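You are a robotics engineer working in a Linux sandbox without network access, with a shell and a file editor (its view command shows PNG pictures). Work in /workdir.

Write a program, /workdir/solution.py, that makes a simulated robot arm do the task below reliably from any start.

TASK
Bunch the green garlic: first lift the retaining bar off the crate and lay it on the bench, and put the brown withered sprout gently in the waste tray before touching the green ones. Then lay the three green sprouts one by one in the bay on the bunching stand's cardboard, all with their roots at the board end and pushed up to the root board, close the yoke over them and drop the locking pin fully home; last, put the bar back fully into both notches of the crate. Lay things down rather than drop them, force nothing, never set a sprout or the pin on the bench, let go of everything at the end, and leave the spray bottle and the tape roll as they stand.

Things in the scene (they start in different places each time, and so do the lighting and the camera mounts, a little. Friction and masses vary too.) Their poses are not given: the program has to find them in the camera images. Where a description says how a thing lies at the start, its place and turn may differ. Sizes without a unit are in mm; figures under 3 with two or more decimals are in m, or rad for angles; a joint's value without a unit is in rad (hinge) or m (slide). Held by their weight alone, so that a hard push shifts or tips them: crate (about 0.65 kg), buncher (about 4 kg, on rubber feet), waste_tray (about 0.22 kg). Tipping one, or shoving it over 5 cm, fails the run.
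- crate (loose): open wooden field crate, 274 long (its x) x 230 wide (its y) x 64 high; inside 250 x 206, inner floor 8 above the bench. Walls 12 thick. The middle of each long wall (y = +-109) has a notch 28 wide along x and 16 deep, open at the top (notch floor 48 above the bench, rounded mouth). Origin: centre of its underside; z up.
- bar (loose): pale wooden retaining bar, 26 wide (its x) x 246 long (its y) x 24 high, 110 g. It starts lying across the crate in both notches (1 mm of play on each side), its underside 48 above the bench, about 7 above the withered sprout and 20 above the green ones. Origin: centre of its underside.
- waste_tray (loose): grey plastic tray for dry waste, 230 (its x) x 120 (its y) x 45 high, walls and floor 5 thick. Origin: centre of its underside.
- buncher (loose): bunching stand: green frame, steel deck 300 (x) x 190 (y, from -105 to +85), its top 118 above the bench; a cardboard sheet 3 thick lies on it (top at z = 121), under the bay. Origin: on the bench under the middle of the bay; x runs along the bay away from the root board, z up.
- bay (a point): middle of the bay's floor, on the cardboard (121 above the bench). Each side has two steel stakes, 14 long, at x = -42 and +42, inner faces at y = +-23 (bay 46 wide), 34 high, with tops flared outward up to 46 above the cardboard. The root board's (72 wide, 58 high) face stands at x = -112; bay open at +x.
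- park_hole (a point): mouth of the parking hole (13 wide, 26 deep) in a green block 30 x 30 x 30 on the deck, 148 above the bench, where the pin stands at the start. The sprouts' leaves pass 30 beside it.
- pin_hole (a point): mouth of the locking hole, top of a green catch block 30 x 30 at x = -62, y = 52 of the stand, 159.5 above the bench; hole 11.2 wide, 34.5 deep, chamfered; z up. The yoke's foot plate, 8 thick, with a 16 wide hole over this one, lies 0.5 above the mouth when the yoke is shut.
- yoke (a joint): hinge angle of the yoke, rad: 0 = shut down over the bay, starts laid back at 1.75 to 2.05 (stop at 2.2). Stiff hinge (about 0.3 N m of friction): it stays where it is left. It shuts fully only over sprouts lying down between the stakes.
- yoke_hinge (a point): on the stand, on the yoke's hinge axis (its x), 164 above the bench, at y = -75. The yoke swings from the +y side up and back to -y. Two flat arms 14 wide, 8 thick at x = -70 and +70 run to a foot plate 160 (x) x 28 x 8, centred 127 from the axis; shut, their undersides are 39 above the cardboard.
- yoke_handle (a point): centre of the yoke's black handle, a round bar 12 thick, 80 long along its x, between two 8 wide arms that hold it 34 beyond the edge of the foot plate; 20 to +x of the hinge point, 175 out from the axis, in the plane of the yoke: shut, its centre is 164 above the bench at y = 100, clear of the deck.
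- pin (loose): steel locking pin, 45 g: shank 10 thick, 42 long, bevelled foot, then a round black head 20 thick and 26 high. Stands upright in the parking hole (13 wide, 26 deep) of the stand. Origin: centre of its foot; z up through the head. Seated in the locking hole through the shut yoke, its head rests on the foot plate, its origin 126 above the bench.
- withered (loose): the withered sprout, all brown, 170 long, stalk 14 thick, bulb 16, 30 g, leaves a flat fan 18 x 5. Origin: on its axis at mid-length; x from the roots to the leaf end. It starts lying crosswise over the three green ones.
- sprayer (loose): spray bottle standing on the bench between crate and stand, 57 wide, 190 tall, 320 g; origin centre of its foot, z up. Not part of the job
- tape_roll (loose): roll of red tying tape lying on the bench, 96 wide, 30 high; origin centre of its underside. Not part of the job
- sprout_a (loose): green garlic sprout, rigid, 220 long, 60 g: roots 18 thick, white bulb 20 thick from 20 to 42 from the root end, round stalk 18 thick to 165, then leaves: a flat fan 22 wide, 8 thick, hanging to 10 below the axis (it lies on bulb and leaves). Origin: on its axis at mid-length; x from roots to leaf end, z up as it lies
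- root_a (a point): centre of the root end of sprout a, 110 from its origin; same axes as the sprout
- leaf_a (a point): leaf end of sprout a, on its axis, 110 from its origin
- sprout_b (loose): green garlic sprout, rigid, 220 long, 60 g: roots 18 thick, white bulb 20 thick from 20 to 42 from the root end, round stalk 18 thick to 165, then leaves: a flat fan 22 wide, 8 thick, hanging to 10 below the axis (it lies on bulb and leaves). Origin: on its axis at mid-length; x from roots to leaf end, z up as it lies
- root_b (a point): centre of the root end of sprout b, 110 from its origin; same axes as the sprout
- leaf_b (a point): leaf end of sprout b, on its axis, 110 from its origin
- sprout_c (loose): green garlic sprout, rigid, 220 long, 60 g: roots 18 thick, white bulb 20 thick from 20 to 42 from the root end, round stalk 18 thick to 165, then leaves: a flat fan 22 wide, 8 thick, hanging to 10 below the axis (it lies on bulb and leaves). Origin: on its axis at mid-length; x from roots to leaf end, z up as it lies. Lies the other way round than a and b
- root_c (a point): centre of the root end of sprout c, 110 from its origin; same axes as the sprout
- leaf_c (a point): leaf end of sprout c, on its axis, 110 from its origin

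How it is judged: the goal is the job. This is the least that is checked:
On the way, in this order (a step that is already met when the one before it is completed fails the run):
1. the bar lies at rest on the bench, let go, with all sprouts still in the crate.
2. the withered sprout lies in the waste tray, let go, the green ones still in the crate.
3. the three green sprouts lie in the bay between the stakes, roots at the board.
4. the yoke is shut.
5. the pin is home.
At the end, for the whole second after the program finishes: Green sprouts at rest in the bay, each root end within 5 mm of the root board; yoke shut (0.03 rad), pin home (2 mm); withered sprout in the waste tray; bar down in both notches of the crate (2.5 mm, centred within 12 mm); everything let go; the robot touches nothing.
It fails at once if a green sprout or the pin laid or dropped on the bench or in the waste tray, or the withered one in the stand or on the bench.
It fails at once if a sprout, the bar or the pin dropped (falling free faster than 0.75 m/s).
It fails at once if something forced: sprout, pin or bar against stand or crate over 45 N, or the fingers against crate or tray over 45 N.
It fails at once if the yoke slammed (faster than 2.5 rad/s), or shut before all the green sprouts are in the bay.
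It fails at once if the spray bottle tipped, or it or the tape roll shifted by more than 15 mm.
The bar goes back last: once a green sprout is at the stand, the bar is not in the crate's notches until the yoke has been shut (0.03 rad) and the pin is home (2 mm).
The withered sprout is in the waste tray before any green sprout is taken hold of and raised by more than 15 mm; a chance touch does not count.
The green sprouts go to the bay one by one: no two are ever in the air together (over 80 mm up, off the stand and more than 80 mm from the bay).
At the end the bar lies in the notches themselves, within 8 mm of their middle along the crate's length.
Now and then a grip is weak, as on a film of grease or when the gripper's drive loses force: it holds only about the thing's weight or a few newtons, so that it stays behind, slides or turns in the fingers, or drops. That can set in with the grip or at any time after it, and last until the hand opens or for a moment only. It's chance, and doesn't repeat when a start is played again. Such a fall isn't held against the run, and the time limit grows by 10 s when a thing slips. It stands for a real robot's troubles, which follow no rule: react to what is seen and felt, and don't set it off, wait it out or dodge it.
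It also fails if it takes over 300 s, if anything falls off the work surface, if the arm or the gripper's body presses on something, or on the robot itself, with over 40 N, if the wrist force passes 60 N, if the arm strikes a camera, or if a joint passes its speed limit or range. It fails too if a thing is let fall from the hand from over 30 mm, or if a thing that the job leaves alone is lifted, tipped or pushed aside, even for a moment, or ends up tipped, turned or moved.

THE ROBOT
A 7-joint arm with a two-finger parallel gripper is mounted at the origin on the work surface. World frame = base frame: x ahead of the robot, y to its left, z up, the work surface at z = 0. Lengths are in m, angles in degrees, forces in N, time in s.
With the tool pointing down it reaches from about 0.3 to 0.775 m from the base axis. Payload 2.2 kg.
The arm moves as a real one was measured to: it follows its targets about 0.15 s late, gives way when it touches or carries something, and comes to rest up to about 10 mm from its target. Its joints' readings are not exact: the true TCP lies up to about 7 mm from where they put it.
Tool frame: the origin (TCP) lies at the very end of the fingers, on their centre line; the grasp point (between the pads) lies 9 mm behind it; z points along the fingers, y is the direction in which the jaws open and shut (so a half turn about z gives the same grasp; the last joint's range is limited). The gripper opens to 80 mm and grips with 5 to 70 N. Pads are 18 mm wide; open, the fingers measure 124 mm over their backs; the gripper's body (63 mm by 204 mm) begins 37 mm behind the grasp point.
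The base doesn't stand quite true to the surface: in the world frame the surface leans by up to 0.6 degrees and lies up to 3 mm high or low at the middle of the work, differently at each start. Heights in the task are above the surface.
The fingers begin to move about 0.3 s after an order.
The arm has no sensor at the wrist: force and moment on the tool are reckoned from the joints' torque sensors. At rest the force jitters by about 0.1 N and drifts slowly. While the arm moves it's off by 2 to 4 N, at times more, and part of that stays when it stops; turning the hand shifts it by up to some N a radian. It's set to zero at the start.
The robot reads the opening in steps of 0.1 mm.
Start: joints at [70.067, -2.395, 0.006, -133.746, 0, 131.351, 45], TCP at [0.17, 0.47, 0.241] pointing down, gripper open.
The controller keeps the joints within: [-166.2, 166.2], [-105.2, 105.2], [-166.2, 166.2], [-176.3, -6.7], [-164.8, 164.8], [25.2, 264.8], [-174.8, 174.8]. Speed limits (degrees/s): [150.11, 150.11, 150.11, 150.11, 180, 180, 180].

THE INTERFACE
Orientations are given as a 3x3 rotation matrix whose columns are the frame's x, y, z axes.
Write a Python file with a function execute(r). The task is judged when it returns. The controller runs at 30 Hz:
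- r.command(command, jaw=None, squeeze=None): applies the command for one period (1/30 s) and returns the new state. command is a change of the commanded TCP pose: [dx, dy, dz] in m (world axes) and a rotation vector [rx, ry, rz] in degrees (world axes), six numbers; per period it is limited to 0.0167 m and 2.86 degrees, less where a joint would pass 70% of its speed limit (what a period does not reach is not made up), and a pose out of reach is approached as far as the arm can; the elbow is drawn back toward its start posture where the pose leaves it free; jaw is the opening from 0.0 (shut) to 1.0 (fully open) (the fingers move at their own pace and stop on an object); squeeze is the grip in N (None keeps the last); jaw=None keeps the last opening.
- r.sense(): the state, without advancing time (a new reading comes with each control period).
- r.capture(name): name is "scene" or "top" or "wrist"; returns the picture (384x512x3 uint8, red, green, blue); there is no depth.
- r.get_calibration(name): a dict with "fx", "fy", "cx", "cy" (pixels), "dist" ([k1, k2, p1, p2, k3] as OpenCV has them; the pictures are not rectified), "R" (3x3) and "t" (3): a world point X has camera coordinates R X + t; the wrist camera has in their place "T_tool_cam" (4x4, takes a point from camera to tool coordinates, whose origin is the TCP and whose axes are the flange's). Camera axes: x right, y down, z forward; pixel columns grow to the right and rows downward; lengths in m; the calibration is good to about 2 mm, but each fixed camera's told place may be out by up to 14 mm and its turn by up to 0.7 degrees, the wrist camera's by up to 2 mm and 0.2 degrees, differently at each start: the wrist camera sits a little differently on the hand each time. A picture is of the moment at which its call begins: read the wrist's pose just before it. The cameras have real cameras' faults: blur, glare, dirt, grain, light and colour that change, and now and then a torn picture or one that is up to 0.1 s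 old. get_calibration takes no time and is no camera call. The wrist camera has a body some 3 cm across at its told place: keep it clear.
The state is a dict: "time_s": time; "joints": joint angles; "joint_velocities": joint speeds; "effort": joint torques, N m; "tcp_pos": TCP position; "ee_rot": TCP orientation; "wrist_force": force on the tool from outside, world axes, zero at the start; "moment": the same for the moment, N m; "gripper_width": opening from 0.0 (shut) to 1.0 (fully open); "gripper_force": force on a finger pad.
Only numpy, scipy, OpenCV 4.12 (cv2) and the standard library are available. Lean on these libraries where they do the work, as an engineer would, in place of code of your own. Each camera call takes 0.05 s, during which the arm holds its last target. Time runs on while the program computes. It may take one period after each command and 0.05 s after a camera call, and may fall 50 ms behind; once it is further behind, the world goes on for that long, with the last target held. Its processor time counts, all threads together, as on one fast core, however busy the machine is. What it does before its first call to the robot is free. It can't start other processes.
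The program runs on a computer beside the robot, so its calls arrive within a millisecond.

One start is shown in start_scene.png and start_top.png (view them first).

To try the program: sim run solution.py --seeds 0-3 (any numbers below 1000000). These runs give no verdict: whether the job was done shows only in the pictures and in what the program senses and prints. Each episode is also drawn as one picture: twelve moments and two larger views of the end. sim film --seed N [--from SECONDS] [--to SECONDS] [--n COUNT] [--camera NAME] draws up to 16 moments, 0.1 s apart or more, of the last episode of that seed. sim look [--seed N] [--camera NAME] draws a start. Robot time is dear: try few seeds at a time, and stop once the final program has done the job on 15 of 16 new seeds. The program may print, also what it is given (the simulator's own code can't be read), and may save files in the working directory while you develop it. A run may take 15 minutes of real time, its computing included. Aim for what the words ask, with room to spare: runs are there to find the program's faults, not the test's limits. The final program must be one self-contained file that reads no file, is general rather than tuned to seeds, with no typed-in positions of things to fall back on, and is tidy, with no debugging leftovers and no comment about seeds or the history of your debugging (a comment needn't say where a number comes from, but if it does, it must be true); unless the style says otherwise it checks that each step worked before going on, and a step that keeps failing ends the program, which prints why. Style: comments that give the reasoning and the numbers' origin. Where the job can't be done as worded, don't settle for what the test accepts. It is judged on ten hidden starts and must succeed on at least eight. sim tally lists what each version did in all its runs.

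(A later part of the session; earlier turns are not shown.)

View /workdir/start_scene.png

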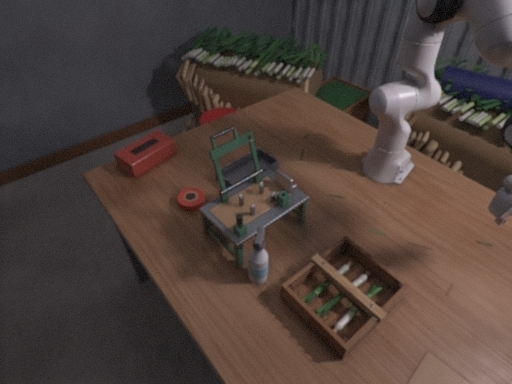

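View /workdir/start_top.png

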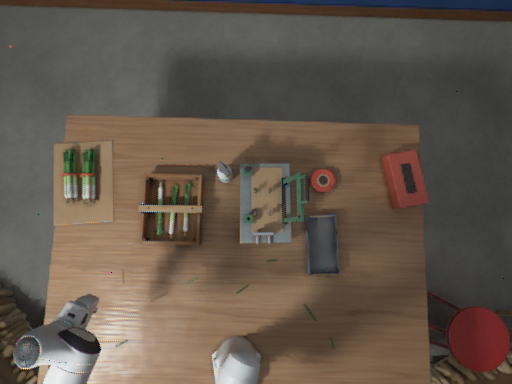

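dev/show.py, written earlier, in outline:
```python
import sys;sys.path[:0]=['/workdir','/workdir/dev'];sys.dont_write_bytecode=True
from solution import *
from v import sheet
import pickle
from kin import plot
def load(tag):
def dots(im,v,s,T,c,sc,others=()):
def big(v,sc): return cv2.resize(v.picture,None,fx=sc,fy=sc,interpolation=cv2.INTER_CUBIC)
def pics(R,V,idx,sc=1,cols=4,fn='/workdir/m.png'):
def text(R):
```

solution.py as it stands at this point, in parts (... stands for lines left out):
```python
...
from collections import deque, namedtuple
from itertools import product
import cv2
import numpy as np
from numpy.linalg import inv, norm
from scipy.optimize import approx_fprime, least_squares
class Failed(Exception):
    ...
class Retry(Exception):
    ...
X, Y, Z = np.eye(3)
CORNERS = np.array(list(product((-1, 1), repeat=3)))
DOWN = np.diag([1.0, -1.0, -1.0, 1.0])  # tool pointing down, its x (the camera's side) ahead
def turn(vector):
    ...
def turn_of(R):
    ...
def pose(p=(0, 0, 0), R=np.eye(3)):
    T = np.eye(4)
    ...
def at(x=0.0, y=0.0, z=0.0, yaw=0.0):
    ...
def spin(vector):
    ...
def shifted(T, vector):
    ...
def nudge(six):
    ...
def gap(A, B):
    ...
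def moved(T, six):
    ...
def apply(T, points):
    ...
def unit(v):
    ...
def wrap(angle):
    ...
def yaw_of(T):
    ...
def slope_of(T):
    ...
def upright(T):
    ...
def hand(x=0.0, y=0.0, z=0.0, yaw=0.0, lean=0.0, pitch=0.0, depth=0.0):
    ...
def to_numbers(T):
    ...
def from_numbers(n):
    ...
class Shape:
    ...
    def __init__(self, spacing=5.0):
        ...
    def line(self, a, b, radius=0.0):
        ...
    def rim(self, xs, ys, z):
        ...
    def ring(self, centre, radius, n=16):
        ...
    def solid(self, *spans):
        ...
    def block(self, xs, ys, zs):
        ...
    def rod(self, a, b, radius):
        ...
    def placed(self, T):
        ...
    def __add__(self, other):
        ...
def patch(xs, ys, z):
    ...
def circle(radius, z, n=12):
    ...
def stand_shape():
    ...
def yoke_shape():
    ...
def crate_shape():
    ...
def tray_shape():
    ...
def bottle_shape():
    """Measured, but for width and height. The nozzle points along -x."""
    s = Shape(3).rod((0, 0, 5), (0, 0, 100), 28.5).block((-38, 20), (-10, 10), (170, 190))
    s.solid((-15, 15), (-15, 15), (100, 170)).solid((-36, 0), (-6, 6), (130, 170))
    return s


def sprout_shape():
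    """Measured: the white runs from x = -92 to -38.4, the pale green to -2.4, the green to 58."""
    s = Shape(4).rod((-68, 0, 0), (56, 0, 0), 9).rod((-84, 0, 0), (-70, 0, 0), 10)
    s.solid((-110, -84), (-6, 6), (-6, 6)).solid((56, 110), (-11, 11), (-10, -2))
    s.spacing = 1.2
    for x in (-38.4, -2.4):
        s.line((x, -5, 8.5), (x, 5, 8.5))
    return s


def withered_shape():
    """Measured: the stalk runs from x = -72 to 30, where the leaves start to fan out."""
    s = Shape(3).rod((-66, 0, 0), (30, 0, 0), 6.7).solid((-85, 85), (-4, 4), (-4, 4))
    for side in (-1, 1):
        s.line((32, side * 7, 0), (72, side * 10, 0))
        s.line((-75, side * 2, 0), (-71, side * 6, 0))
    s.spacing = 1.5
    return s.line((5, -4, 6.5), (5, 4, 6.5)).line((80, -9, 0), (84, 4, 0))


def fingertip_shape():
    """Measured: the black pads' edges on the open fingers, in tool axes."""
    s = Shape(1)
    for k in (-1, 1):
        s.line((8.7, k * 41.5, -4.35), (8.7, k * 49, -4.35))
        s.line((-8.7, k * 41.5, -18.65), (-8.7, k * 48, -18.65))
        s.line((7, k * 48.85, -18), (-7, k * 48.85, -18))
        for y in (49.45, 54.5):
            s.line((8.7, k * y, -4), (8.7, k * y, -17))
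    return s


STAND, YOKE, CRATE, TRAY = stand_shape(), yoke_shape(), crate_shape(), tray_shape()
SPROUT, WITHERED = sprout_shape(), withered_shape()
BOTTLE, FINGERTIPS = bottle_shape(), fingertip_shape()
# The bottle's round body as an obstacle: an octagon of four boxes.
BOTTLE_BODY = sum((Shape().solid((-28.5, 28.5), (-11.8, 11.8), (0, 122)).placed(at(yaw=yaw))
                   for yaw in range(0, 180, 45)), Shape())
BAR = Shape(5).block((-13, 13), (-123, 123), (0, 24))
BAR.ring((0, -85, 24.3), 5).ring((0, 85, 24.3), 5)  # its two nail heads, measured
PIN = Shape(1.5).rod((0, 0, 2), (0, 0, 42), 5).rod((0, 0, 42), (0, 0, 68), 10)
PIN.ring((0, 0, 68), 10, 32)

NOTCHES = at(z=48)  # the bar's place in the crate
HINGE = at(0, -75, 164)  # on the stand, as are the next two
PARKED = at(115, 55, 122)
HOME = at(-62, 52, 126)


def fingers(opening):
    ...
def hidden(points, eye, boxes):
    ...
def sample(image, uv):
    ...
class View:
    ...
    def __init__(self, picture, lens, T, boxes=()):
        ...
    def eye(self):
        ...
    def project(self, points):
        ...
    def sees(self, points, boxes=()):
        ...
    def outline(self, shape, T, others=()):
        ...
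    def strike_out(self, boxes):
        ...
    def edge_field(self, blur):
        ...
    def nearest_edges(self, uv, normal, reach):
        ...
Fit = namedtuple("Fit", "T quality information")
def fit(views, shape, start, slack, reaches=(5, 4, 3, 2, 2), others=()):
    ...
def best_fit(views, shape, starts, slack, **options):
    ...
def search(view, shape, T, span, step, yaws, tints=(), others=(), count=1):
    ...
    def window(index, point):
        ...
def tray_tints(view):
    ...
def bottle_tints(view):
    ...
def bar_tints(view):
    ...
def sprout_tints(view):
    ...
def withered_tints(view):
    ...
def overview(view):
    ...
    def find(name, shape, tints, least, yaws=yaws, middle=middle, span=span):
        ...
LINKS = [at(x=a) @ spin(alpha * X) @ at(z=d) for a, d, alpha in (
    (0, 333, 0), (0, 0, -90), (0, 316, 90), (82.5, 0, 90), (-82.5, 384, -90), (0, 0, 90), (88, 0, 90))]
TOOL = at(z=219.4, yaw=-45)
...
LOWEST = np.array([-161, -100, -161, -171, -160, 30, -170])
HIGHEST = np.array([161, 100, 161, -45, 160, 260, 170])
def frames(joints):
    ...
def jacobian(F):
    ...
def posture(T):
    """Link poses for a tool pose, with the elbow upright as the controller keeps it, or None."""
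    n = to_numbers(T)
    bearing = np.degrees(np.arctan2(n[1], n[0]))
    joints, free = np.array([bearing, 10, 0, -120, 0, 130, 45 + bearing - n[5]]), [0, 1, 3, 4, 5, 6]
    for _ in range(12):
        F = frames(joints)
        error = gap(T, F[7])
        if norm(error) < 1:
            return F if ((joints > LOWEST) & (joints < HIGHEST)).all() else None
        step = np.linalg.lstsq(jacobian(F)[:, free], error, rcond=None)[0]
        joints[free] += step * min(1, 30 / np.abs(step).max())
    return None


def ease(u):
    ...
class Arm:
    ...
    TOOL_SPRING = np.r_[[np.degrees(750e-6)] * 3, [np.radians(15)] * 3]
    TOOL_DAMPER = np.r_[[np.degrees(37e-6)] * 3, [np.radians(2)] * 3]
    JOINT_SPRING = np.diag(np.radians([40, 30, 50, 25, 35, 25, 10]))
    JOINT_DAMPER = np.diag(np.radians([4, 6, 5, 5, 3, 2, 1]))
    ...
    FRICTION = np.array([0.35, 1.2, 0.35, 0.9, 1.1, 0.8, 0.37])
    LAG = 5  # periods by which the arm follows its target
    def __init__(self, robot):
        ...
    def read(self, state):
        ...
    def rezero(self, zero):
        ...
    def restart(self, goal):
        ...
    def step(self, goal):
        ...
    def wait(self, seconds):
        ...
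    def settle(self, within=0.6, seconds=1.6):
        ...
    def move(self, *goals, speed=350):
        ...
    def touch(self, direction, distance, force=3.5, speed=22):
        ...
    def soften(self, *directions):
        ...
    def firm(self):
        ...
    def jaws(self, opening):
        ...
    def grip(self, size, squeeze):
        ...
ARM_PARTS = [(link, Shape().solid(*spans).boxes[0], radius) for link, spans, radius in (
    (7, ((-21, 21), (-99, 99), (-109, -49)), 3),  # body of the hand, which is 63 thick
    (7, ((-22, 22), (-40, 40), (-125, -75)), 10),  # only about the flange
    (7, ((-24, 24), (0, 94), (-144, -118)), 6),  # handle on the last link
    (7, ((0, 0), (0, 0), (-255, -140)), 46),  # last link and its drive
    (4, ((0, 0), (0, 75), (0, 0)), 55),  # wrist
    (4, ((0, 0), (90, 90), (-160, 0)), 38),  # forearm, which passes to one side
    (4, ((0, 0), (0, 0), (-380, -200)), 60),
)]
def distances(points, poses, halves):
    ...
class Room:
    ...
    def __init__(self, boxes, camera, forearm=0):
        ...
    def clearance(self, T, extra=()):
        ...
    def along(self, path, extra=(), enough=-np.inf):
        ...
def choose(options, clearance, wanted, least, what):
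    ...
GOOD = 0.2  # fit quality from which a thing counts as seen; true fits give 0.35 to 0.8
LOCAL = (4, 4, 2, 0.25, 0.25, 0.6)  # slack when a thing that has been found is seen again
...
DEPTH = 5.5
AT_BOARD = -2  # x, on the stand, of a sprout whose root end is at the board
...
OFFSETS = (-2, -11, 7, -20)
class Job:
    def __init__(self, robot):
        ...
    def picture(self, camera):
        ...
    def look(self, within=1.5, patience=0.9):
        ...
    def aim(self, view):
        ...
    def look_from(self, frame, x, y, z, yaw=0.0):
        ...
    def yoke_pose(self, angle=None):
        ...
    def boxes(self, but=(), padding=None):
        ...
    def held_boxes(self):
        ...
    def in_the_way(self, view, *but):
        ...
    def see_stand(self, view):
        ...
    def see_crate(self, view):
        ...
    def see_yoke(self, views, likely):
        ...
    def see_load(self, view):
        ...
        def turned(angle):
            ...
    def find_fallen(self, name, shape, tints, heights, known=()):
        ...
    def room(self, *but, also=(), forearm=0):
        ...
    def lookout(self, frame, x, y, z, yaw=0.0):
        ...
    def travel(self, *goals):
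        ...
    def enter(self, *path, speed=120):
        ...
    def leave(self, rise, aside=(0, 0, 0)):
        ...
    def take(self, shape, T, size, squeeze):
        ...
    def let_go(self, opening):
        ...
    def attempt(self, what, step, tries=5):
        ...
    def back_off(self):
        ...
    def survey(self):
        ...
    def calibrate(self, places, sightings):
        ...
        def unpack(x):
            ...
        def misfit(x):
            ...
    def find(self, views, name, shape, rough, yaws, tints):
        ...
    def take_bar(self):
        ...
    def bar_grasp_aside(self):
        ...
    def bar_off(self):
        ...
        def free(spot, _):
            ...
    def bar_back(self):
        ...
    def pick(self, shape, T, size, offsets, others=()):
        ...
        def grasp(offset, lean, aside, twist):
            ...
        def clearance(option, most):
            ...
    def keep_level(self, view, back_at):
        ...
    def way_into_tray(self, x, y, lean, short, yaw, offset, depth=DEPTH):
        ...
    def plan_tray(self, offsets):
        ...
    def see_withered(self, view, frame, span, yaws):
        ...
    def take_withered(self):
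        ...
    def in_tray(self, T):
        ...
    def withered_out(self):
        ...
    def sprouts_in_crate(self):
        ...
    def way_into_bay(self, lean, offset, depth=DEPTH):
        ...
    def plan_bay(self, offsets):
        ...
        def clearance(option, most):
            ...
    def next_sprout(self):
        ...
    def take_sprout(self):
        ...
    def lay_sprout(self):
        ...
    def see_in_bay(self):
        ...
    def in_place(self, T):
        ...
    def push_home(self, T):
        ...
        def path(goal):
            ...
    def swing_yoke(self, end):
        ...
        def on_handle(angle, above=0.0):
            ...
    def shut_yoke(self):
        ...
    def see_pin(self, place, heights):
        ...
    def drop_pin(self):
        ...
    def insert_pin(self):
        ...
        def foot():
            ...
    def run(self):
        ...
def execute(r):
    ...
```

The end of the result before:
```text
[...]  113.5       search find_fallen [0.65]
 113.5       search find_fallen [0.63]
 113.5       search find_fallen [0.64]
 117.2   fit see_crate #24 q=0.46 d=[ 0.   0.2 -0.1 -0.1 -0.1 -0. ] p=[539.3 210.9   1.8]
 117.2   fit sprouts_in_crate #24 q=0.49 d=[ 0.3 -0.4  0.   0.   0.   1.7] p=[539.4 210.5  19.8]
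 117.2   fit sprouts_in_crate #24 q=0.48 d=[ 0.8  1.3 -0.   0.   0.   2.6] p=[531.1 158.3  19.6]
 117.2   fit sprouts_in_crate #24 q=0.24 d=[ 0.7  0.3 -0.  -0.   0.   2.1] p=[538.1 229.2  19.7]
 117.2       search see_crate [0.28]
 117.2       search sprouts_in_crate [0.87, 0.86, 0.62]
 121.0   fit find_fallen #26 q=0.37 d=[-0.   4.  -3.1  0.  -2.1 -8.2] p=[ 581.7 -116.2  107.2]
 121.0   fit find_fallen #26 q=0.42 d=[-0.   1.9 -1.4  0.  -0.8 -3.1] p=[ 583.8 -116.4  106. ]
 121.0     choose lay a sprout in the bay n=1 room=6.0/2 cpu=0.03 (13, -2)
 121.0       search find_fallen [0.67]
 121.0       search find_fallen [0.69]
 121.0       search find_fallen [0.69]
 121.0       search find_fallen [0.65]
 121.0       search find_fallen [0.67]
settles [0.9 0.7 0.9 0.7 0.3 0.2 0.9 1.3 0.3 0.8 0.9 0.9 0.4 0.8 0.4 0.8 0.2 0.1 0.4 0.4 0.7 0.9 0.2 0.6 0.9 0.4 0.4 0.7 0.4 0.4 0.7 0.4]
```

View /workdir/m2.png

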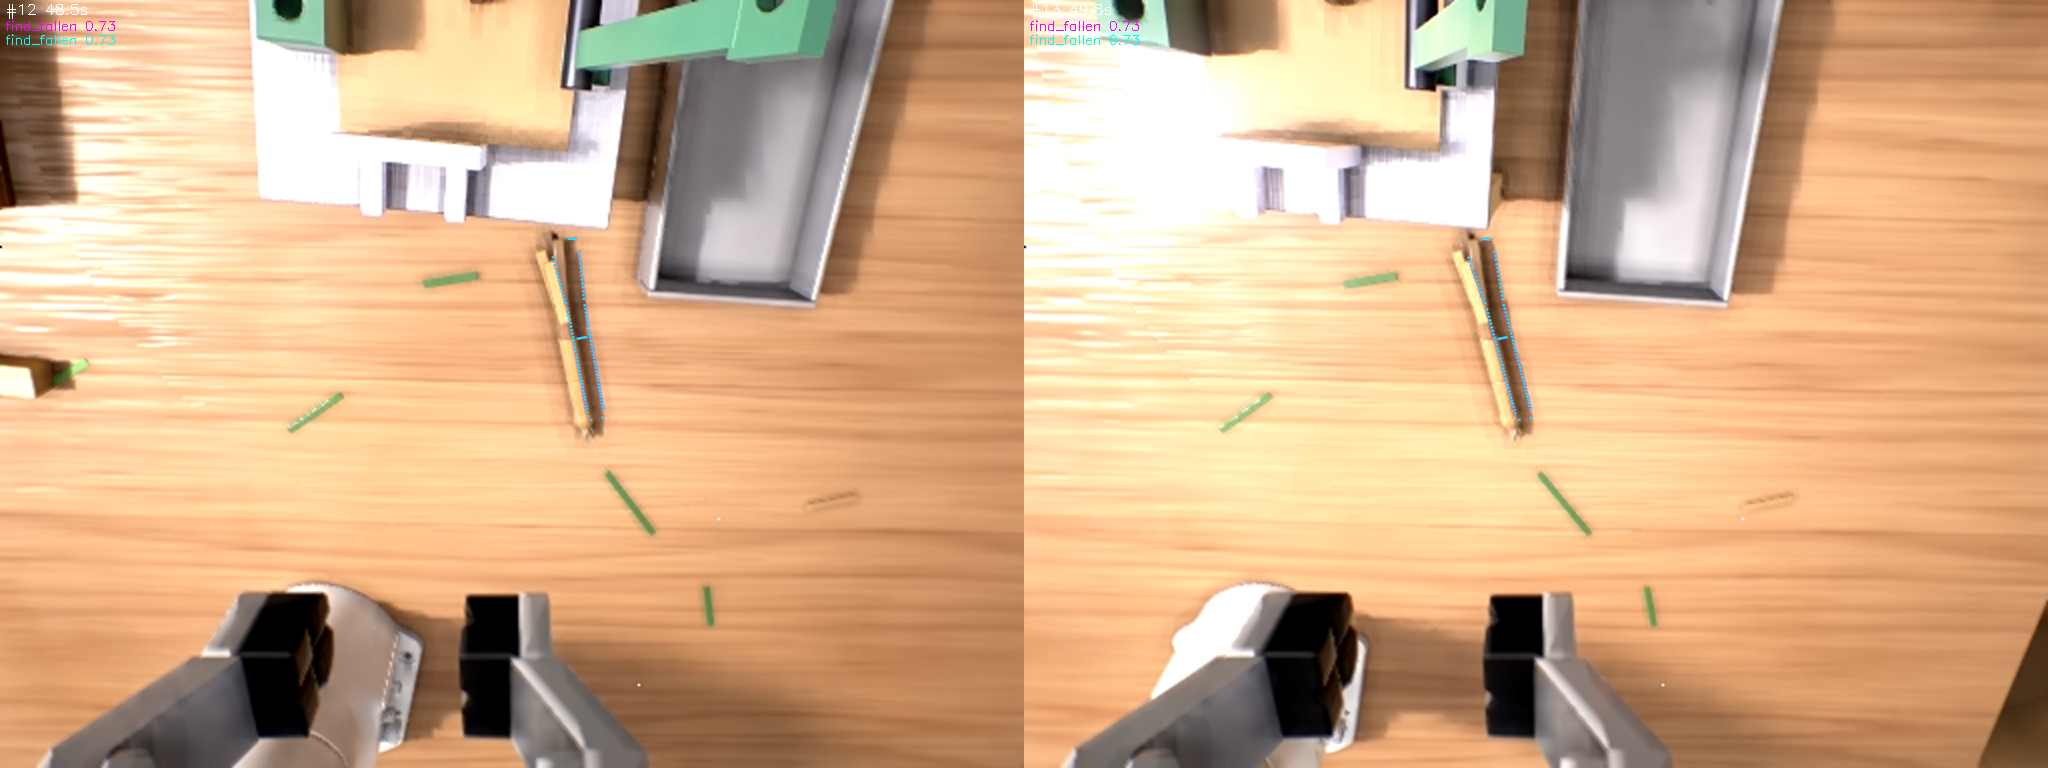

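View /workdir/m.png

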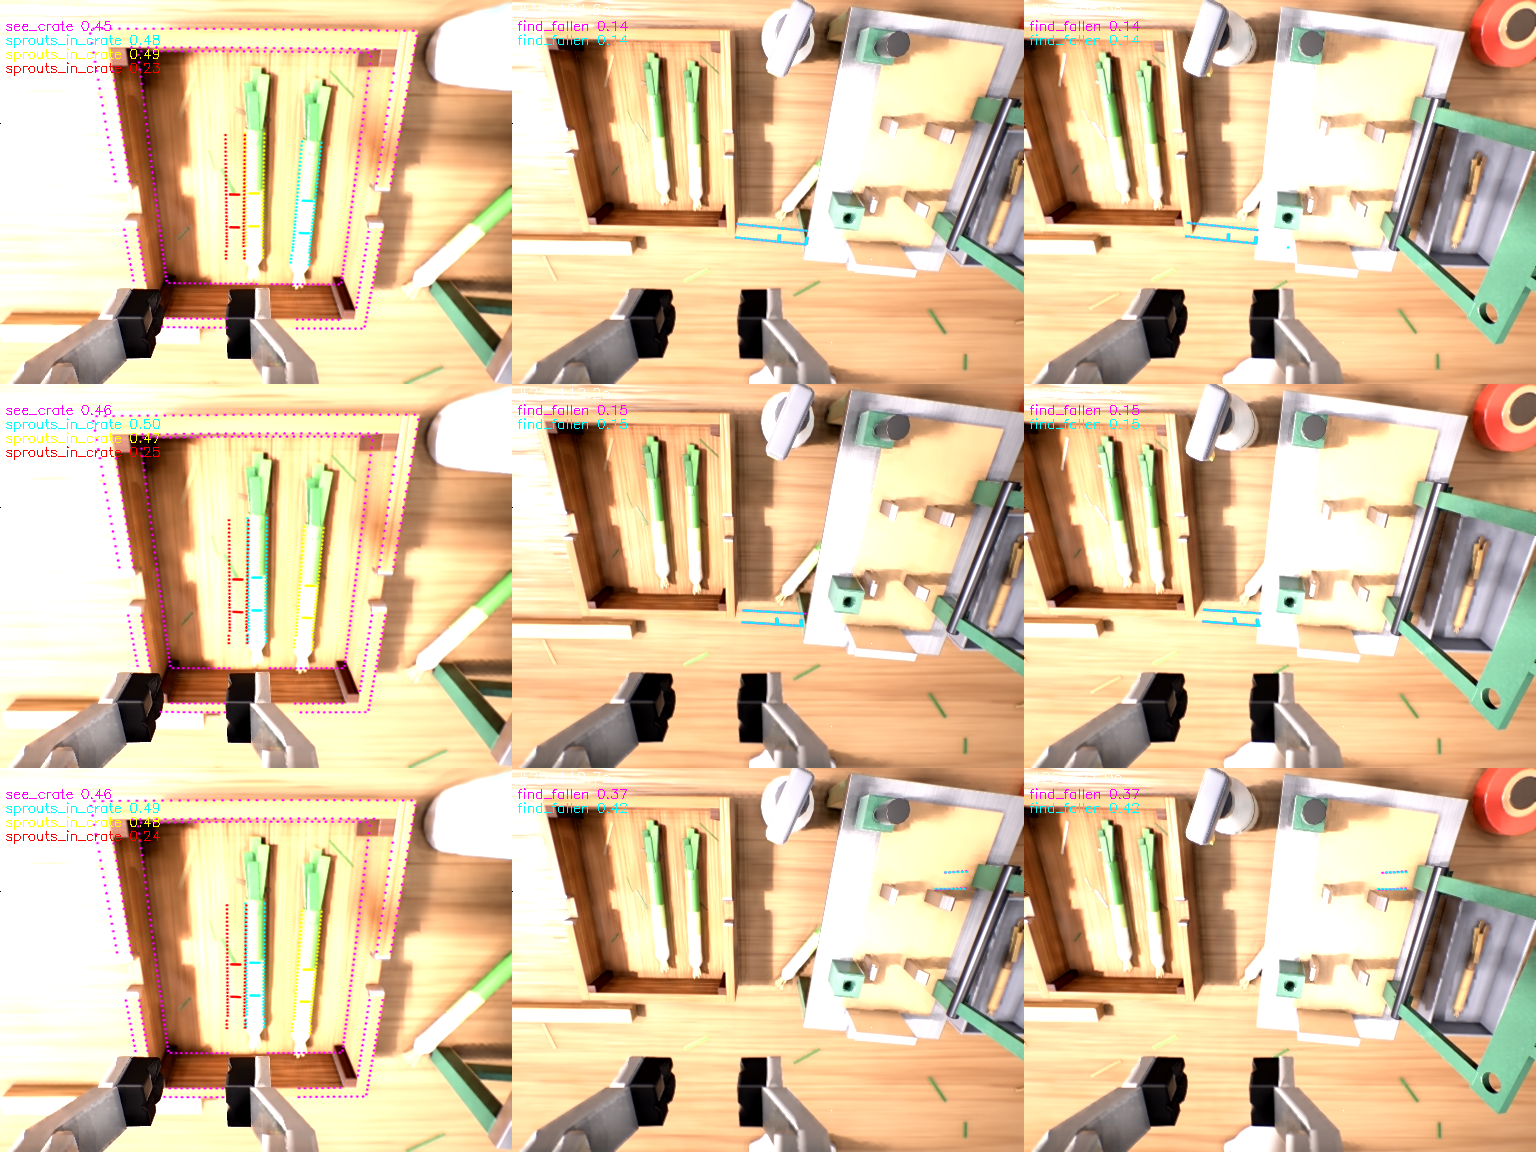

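```bash
cd /workdir/dev && cat > q7.py <<'E'
from show import *
import glob,collections
D=collections.defaultdict(list)
for f in sorted(glob.glob('d/r_*.pkl')):
    R=pickle.load(open(f,'rb'));d=collections.defaultdict(list)
    for x in R['fits']:d[x[8]].append(x[6])
    for k,v in d.items():D[k].append(f'{min(v):.2f}/{np.median(v):.2f}')
for k,v in D.items():print(k,*v)
R,V=load('24117');J=R['job'];T=R['fits'][-1][5]
j=Job.__new__(Job);j.__dict__.update(J);j.pin=PARKED;room=j.room()
for lean in(0,6):
    g=upright(T)@spin(-slope_of(T)*Y)@hand(-40,0,0,0,lean,depth=DEPTH)
    print([room.clearance(shifted(g,z*Z),fingers(28).boxes) for z in(0,15,30,45,60)])
R,V=load('38637');pics(R,V,range(1,17),1,4)
E
python3 q7.py
```

View /workdir/m.png

```text
survey 0.32/0.53 0.42/0.59 0.47/0.59 0.46/0.59 0.32/0.50 0.50/0.62 0.53/0.64 0.41/0.53
see_yoke 0.54/0.54 0.11/0.12 0.62/0.62 0.61/0.61 0.57/0.57 0.51/0.55 0.56/0.61 0.55/0.59
find 0.39/0.49 0.45/0.54 0.43/0.53 0.46/0.54 0.39/0.52 0.39/0.51 0.42/0.50 0.35/0.45
take_bar 0.57/0.57 0.66/0.66 0.37/0.67 0.69/0.69 0.48/0.48 0.69/0.73 0.64/0.64 0.61/0.68
bar_off 0.67/0.67 0.58/0.58 0.80/0.80 0.74/0.74 0.64/0.64 0.79/0.79 0.72/0.72 0.69/0.69
see_crate 0.44/0.44 0.43/0.45 0.36/0.44 0.39/0.47 0.42/0.45 0.42/0.45 0.46/0.50 0.32/0.40
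see_withered 0.50/0.50 0.52/0.54 0.57/0.67 0.51/0.52 0.43/0.48 0.57/0.70 0.60/0.70 0.45/0.55
see_load 0.34/0.35 0.38/0.55 0.11/0.37 0.09/0.62 0.38/0.49 0.42/0.60 0.38/0.66 0.38/0.50
find_fallen 0.73/0.73 0.49/0.61 0.00/0.62 0.14/0.15
sprouts_in_crate 0.75/0.77 0.55/0.82 0.13/0.61 0.23/0.48 0.74/0.78 0.77/0.79 0.61/0.66
see_stand 0.52/0.56 0.54/0.56 0.59/0.60 0.52/0.57 0.50/0.57 0.44/0.52
see_in_bay 0.43/0.64 0.71/0.71 0.27/0.29 0.50/0.66 0.52/0.70 0.33/0.53
see_pin 0.47/0.53 0.50/0.51 0.46/0.49
insert_pin 0.49/0.49 0.42/0.42 0.51/0.51
bar_back 0.81/0.81 0.78/0.78 0.62/0.62
[-100.0, np.float64(40.00410976327609), np.float64(42.481677591309904), np.float64(43.91120796386791), np.float64(48.749653359462684)]
[np.float64(25.35082587409338), np.float64(40.324016936406466), np.float64(43.717737086941995), np.float64(45.30413349860672), -100.0]
```

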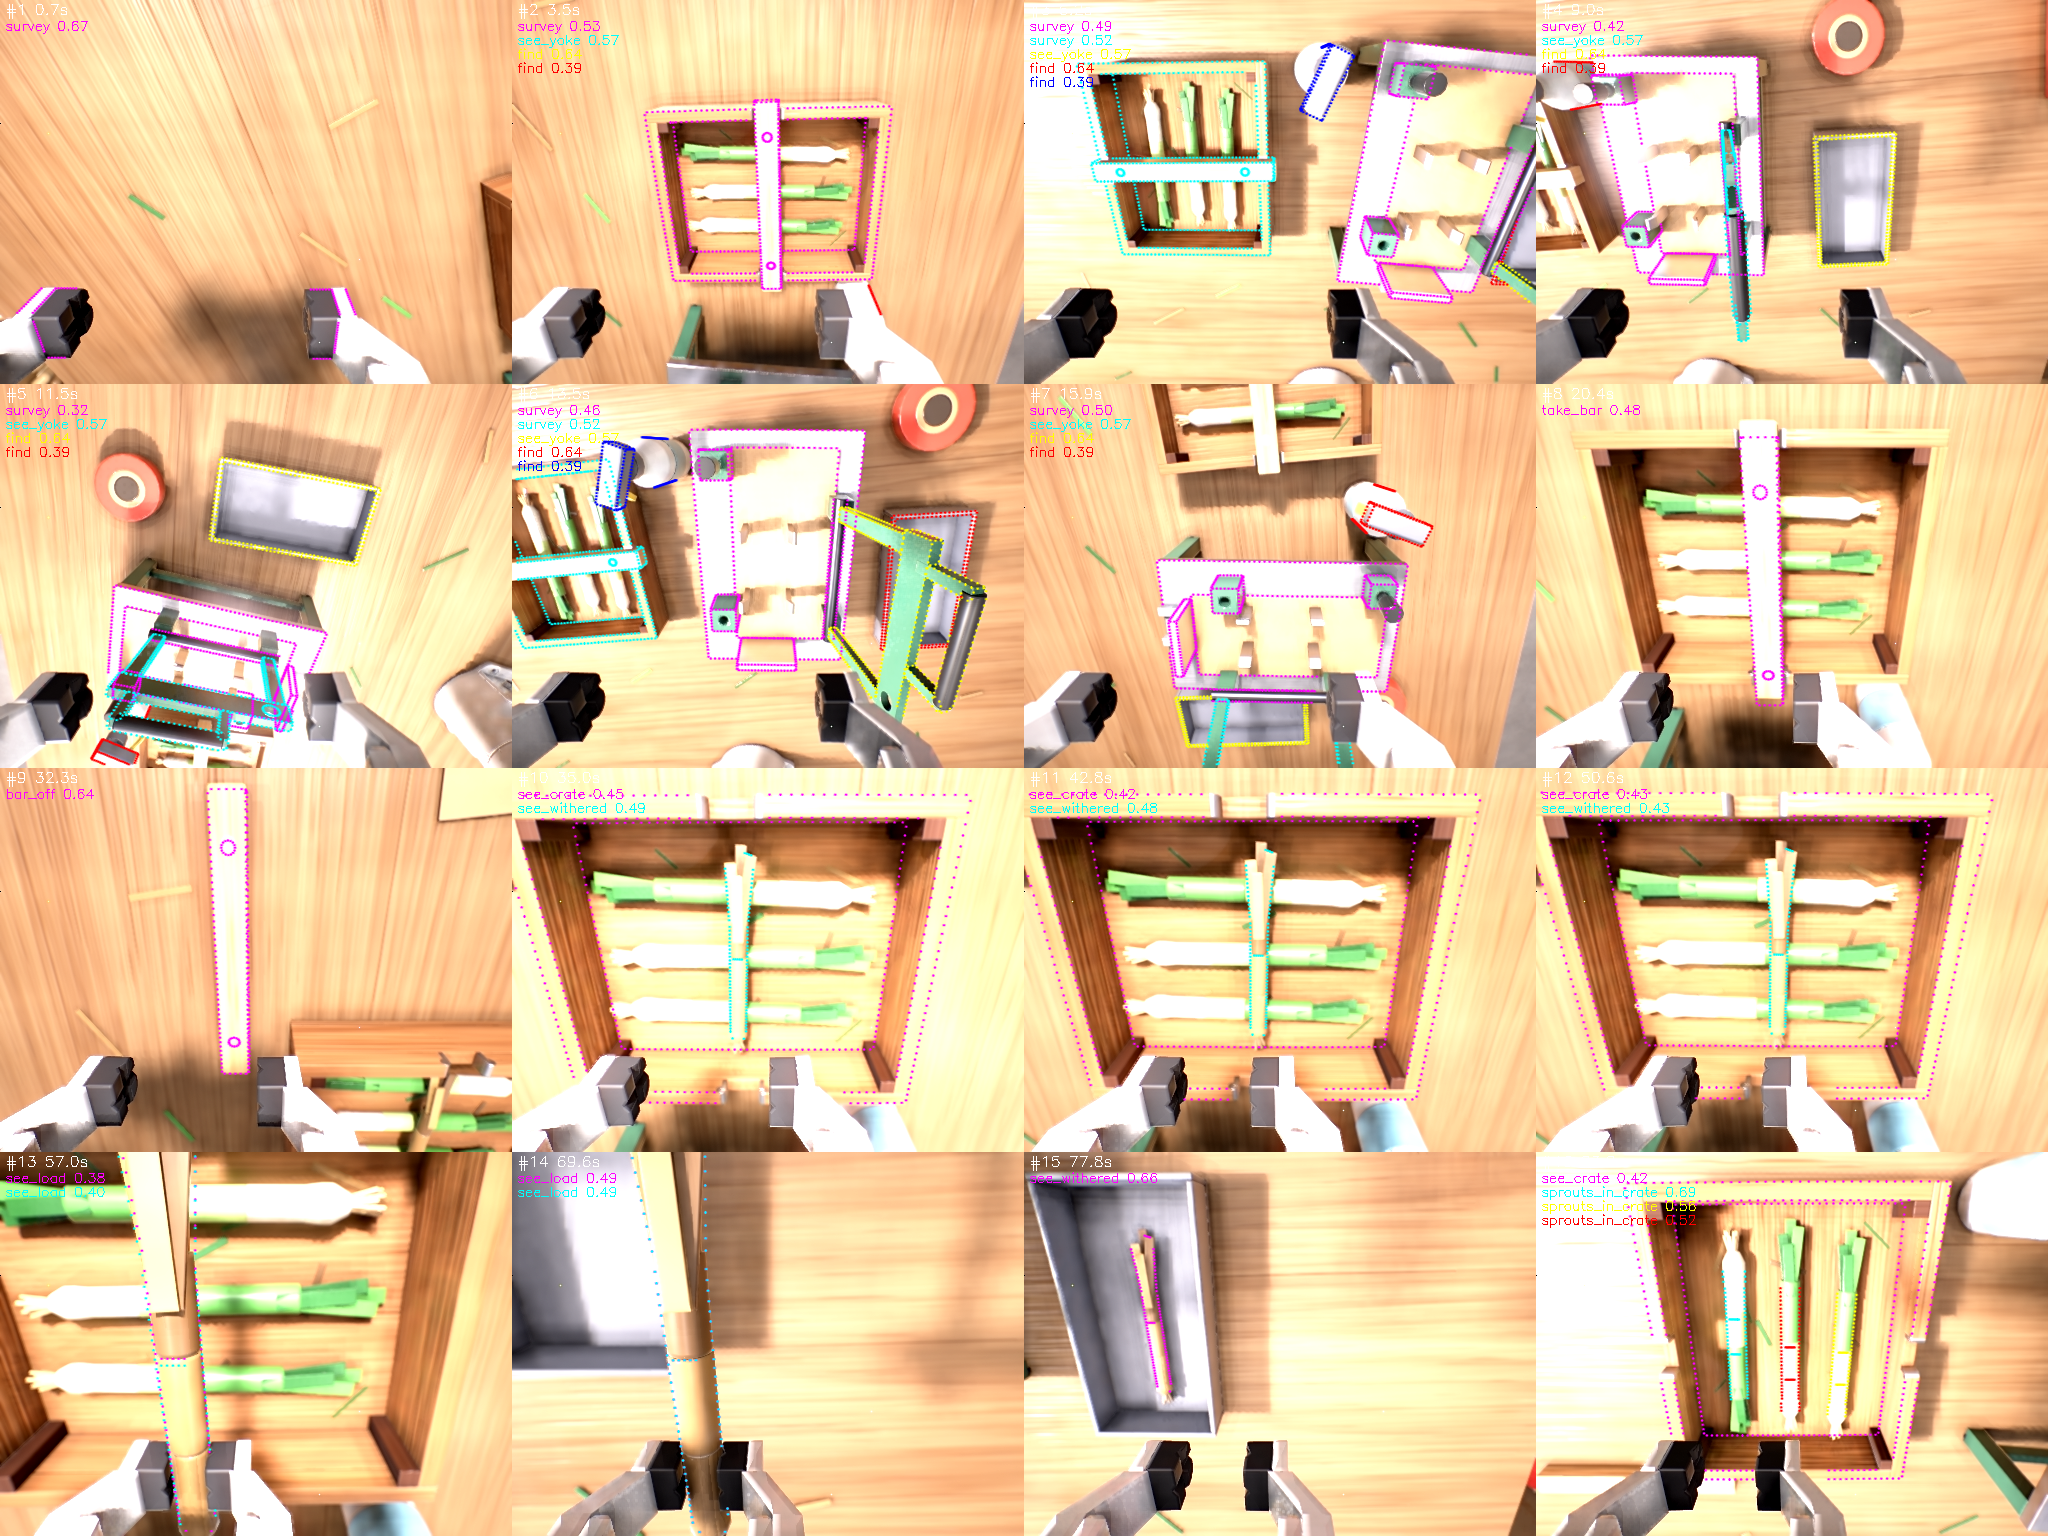

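```bash
cd /workdir/dev && cat > q8.py <<'E'
from show import *
rows=[]
for tag,i,nm in (('62333',None,'sprouts_in_crate'),('35311',17,'sprouts_in_crate'),('38637',16,'sprouts_in_crate')):
    R,V=load(tag);F=[f for f in R['fits'] if f[8]==nm][:3]
    for f in F:
        v=V[f[0][0]];T=f[5];gx,gy=np.meshgrid(np.arange(-125,125,1/7),np.arange(-13,13,1/7));ims=[]
        P=np.stack([gx,gy,0*gx+ np.where((gx>-84)&(gx<60),8.5,0)],-1)
        im=sample(v.picture,v.project(apply(T,P)))
        for x in range(-120,121,10):
            u=int((x+125)*7);cv2.line(im,(u,0),(u,12),(255,0,255));cv2.putText(im,str(x),(u+2,22),0,.4,(255,0,255))
        rows.append(im)
cv2.imwrite('/workdir/m.png',np.vstack(rows)[...,::-1])
E
python3 q8.py
```

View /workdir/m.png

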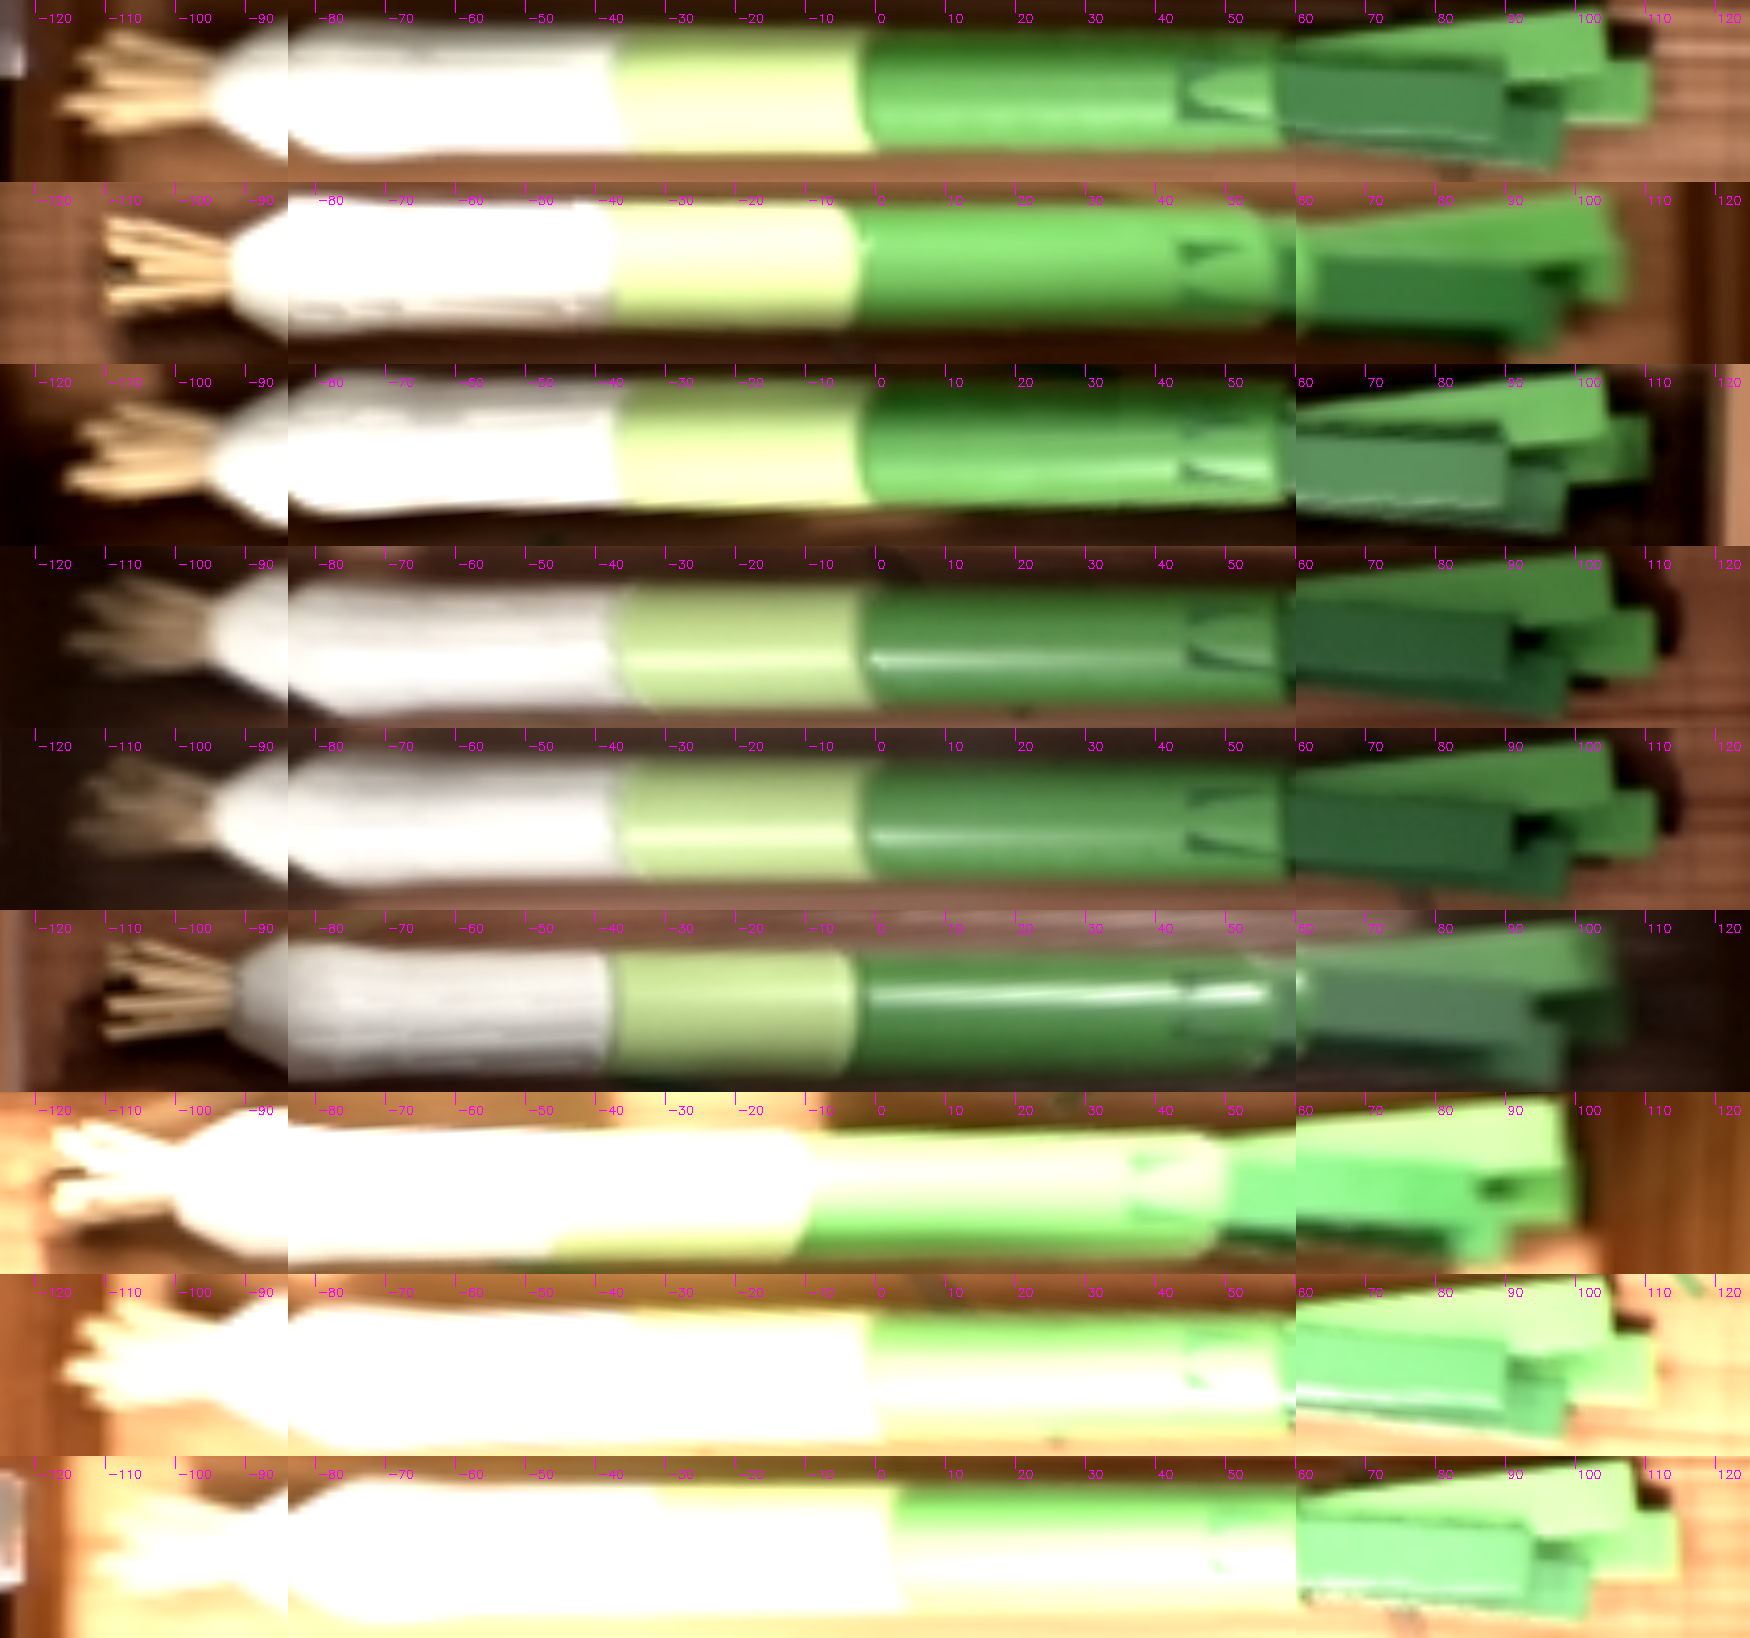

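```bash
cd /workdir && cat > dev/e10.py <<'E'
exec(open('dev/ed.py').read())
between("def sprout_shape","def withered_shape",'''def sprout_shape():
    """Measured: where the white, the pale green and the green of the stalk end, and each leaf.

    The leaves' ends still show in glaring light, which bleaches the stalk's bands.
    """
    s = Shape(4).rod((-68, 0, 0), (56, 0, 0), 9).rod((-84, 0, 0), (-70, 0, 0), 10)
    s.solid((-110, -84), (-6, 6), (-6, 6)).solid((56, 110), (-11, 11), (-10, -2))
    s.spacing = 1.2
    for x, y, z in ((-38.4, 0, 8.5), (-2.4, 0, 8.5), (57.5, 0, 8.5),
                    (90, 1, 4), (98, 6.5, 0), (104.5, -7.5, 0), (110.3, 1, -4)):
        s.line((x, y - 4.5, z), (x, y + 4.5, z))
    return s


''')
between("BAR = Shape(5).block","PIN = Shape",'''BAR = Shape(5).block((-13, 13), (-123, 123), (0, 24))
BAR.ring((0, -85, 24.3), 5).ring((0, 85, 24.3), 5)  # its two nail heads, measured
# Extra points on its ends, which alone fix it lengthwise when glare hides the nails.
BAR += Shape(1.5).line((-12, -123, 24), (12, -123, 24)).line((-12, 123, 24), (12, 123, 24))
''')
between("    joints, free = np.array([bearing","def ease(",'''    joints = np.array([bearing, 10, 0, -120, 0, 130, 45 + bearing - n[5]])
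    # The elbow (joint 3) is only called on where the wrist is stretched straight.
    share = np.array([1, 1, 0.05, 1, 1, 1, 1])
    for _ in range(15):
        F = frames(joints)
        error = gap(T, F[7])
        if norm(error) < 1:
            return F if ((joints > LOWEST) & (joints < HIGHEST)).all() else None
        J = jacobian(F) * share
        step = share * np.linalg.solve(J.T @ J + 0.003 * np.eye(7), J.T @ error)
        joints += step * min(1, 30 / np.abs(step).max())
    return None


''')
save()
E
python3 dev/e10.py; cd dev; cat > q9.py <<'E'
from show import *
import v5,glob,time
rng=np.random.default_rng(0);c=np.zeros((2,2),int);d=[];bad=[]
for _ in range(1500):
    b=rng.uniform(-1,1);r=rng.uniform(300,760);T=hand(r*np.cos(b),r*np.sin(b),rng.uniform(0,300),rng.choice([0,0,90,180])+rng.normal()*10,rng.normal()*10)
    A,B=v5.posture(T),posture(T);c[int(A is None),int(B is None)]+=1
    if A is not None and B is not None:d.append(np.abs(A[:,:3,3]-B[:,:3,3]).max())
    if B is None and r<700:bad.append(np.r_[r,to_numbers(T)[2:],A is None])
print(c,np.percentile(d,[50,90,99,100]));print(np.array(bad)[:30])
for f in sorted(glob.glob('d/r_*.pkl')):
    tag=f[4:-4];R,V=load(tag);C=R['job']['crate'];print(tag)
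    F=[x for x in R['fits'] if x[8]=='sprouts_in_crate']
    for i in sorted({x[0][0] for x in F})[:2]:
        v=V[i];old=[x for x in F if x[0][0]==i];o=[]
        for sc,st in search(v,SPROUT,C@at(z=18),(24,92),2,[*range(-24,25,2),*range(156,205,2)],sprout_tints(v),count=len(old)):
            s=fit([v],SPROUT,st,(2,2,.4,0,.3,2),(4,3,2),old[0][7]);p=min(old,key=lambda x:norm(x[5][:3,3]-s.T[:3,3]));o.append(f'{sc:.2f} q{s.quality:.2f}/{p[6]:.2f} dx{(inv(p[5])@s.T)[0,3]:+.1f}')
        print('   ',*o,sep=' | ')
    for x in R['fits']:
        if x[8] in('take_bar',):
            v=V[x[0][0]];st=search(v,BAR,x[5]@at(y=5),(10,22),1,range(-3,4),bar_tints(v),x[7])[0][1];s=fit([v],BAR,st,(2,2,1,.4,.1,1),others=x[7]);print(f'    bar q{s.quality:.2f}/{x[6]:.2f}',(inv(x[5])@s.T)[:3,3],(inv(C)@s.T)[:3,3])
E
python3 q9.py
```

```text
[[1412    0]
 [   3   85]] [  0.1   0.2   1.3 154.7]
[[ 694.4   10.1    5.4   -0.  -187.3    1. ]
 [ 487.   273.     3.6   -0.   183.2    1. ]
 [ 304.6  109.5    2.9   -0.    10.8    1. ]
 [ 333.4    5.4   -9.9   -0.   188.4    1. ]
 [ 310.4  112.4   19.    -0.    -3.2    1. ]
 [ 303.    54.9    0.2   -0.    96.5    1. ]
 [ 496.4  187.1   13.6   -0.   168.4    1. ]
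 [ 636.8  157.9   -1.    -0.  -161.9    1. ]
 [ 650.6  256.3    2.7   -0.   182.9    1. ]
 [ 637.8  253.5   19.2   -0.   185.1    1. ]
 [ 477.7   87.3   -1.8   -0.   186.8    1. ]
 [ 313.   101.9    7.    -0.    90.     1. ]
 [ 307.7   49.5    8.    -0.   186.4    1. ]
 [ 303.3  185.     7.8   -0.    10.4    1. ]
 [ 338.3   45.2  -17.2   -0.  -162.6    1. ]
 [ 307.   206.5  -20.    -0.   106.     1. ]
 [ 367.6  244.3   -1.5   -0.  -181.     1. ]
 [ 350.9  147.6   18.8   -0.   179.5    1. ]
 [ 454.7   10.1   11.1   -0.   187.7    1. ]
 [ 320.5   88.8   -9.5   -0.   -12.4    1. ]
 [ 318.8  133.4   16.1   -0.   175.7    1. ]
 [ 499.4   19.7    2.4   -0.   175.1    1. ]
 [ 581.4  277.4   -2.9   -0.  -164.1    1. ]
 [ 645.3  199.5    3.5   -0.   181.4    1. ]
 [ 303.5  130.7    7.8   -0.   160.2    1. ]
 [ 300.2   94.5    6.7   -0.    87.6    1. ]
 [ 340.7  158.3   10.4   -0.   161.8    1. ]
 [ 572.2  185.5    5.1   -0.   197.3    1. ]
 [ 654.8  241.3   11.1   -0.   184.9    1. ]
 [ 665.7   75.6   -5.2   -0.  -184.3    1. ]]
24117
    bar q0.60/0.57 [-0.  -0.  -0.1] [-0.9  0.1 46.8]
28566
    | 1.31 q0.71/0.79 dx+0.3 | 1.31 q0.70/0.77 dx+0.3 | 1.27 q0.65/0.75 dx-0.2
    | 1.32 q0.70/0.78 dx+0.2 | 1.25 q0.66/0.76 dx+0.2
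    bar q0.69/0.66 [-0.  -0.  -0.2] [-1.1  0.7 47.4]
30955
    | 1.29 q0.77/0.85 dx+0.1 | 1.29 q0.72/0.79 dx-0.1 | 1.21 q0.70/0.81 dx-0.0
    | 1.33 q0.74/0.78 dx-0.3 | 1.30 q0.78/0.84 dx-0.2 | 1.20 q0.71/0.82 dx+0.2
    bar q0.69/0.67 [-0.   0.1 -0.1] [-3.2  2.1 46.8]
    bar q0.71/0.69 [0.  0.1 0.2] [-1.   1.5 46.7]
    bar q0.37/0.37 [0.  0.1 0. ] [-86.   52.7  52.8]
35311
    | 1.20 q0.60/0.68 dx+0.7 | 1.19 q0.60/0.65 dx+0.9 | 1.12 q0.63/0.71 dx-0.3
    | 1.19 q0.62/0.68 dx+0.7 | 1.09 q0.62/0.71 dx+0.2 | 0.75 q0.21/0.17 dx-6.3
    bar q0.70/0.69 [-0.  -0.  -0.3] [-0.  -0.7 46.7]
38637
    | 0.99 q0.53/0.52 dx+4.1 | 0.99 q0.55/0.56 dx+0.6 | 0.96 q0.63/0.69 dx-7.0
    | 0.91 q0.47/0.48 dx-0.4 | 0.90 q0.49/0.49 dx+1.7 | 0.61 q0.19/0.23 dx-3.3
    bar q0.58/0.48 [ 0.2 10.8  1.1] [-2.3 -4.7 47.5]
45986
    | 1.27 q0.70/0.75 dx-0.1 | 1.20 q0.63/0.74 dx-0.1 | 1.16 q0.74/0.82 dx+0.0
    | 1.24 q0.74/0.80 dx-0.1 | 1.18 q0.66/0.78 dx+0.0
    bar q0.71/0.69 [0.  0.1 0.1] [-2.7  1.3 46.7]
    bar q0.79/0.77 [-0.   0.1 -0.2] [-189.7  179.2   -0.1]
62333
    | 1.26 q0.74/0.82 dx+0.3 | 1.26 q0.70/0.79 dx+0.1 | 1.21 q0.69/0.79 dx-0.2
    | 1.29 q0.70/0.79 dx-0.1 | 1.21 q0.69/0.80 dx+0.2
    bar q0.67/0.64 [0.  0.1 0.2] [-2.8 -1.8 46.8]
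    bar q0.68/0.65 [0.  0.6 0.4] [-189.1  178.6   -0.6]
69853
    | 1.30 q0.63/0.69 dx+0.6 | 1.24 q0.59/0.63 dx+0.7 | 1.17 q0.61/0.67 dx+0.0
    | 1.25 q0.58/0.61 dx+0.8 | 1.19 q0.59/0.65 dx+0.1
    bar q0.64/0.61 [-0.  -0.  -0.3] [-1.1  3.3 46.9]
    bar q0.76/0.74 [-0.  -0.  -0.4] [-190.   181.5   -0.9]
```

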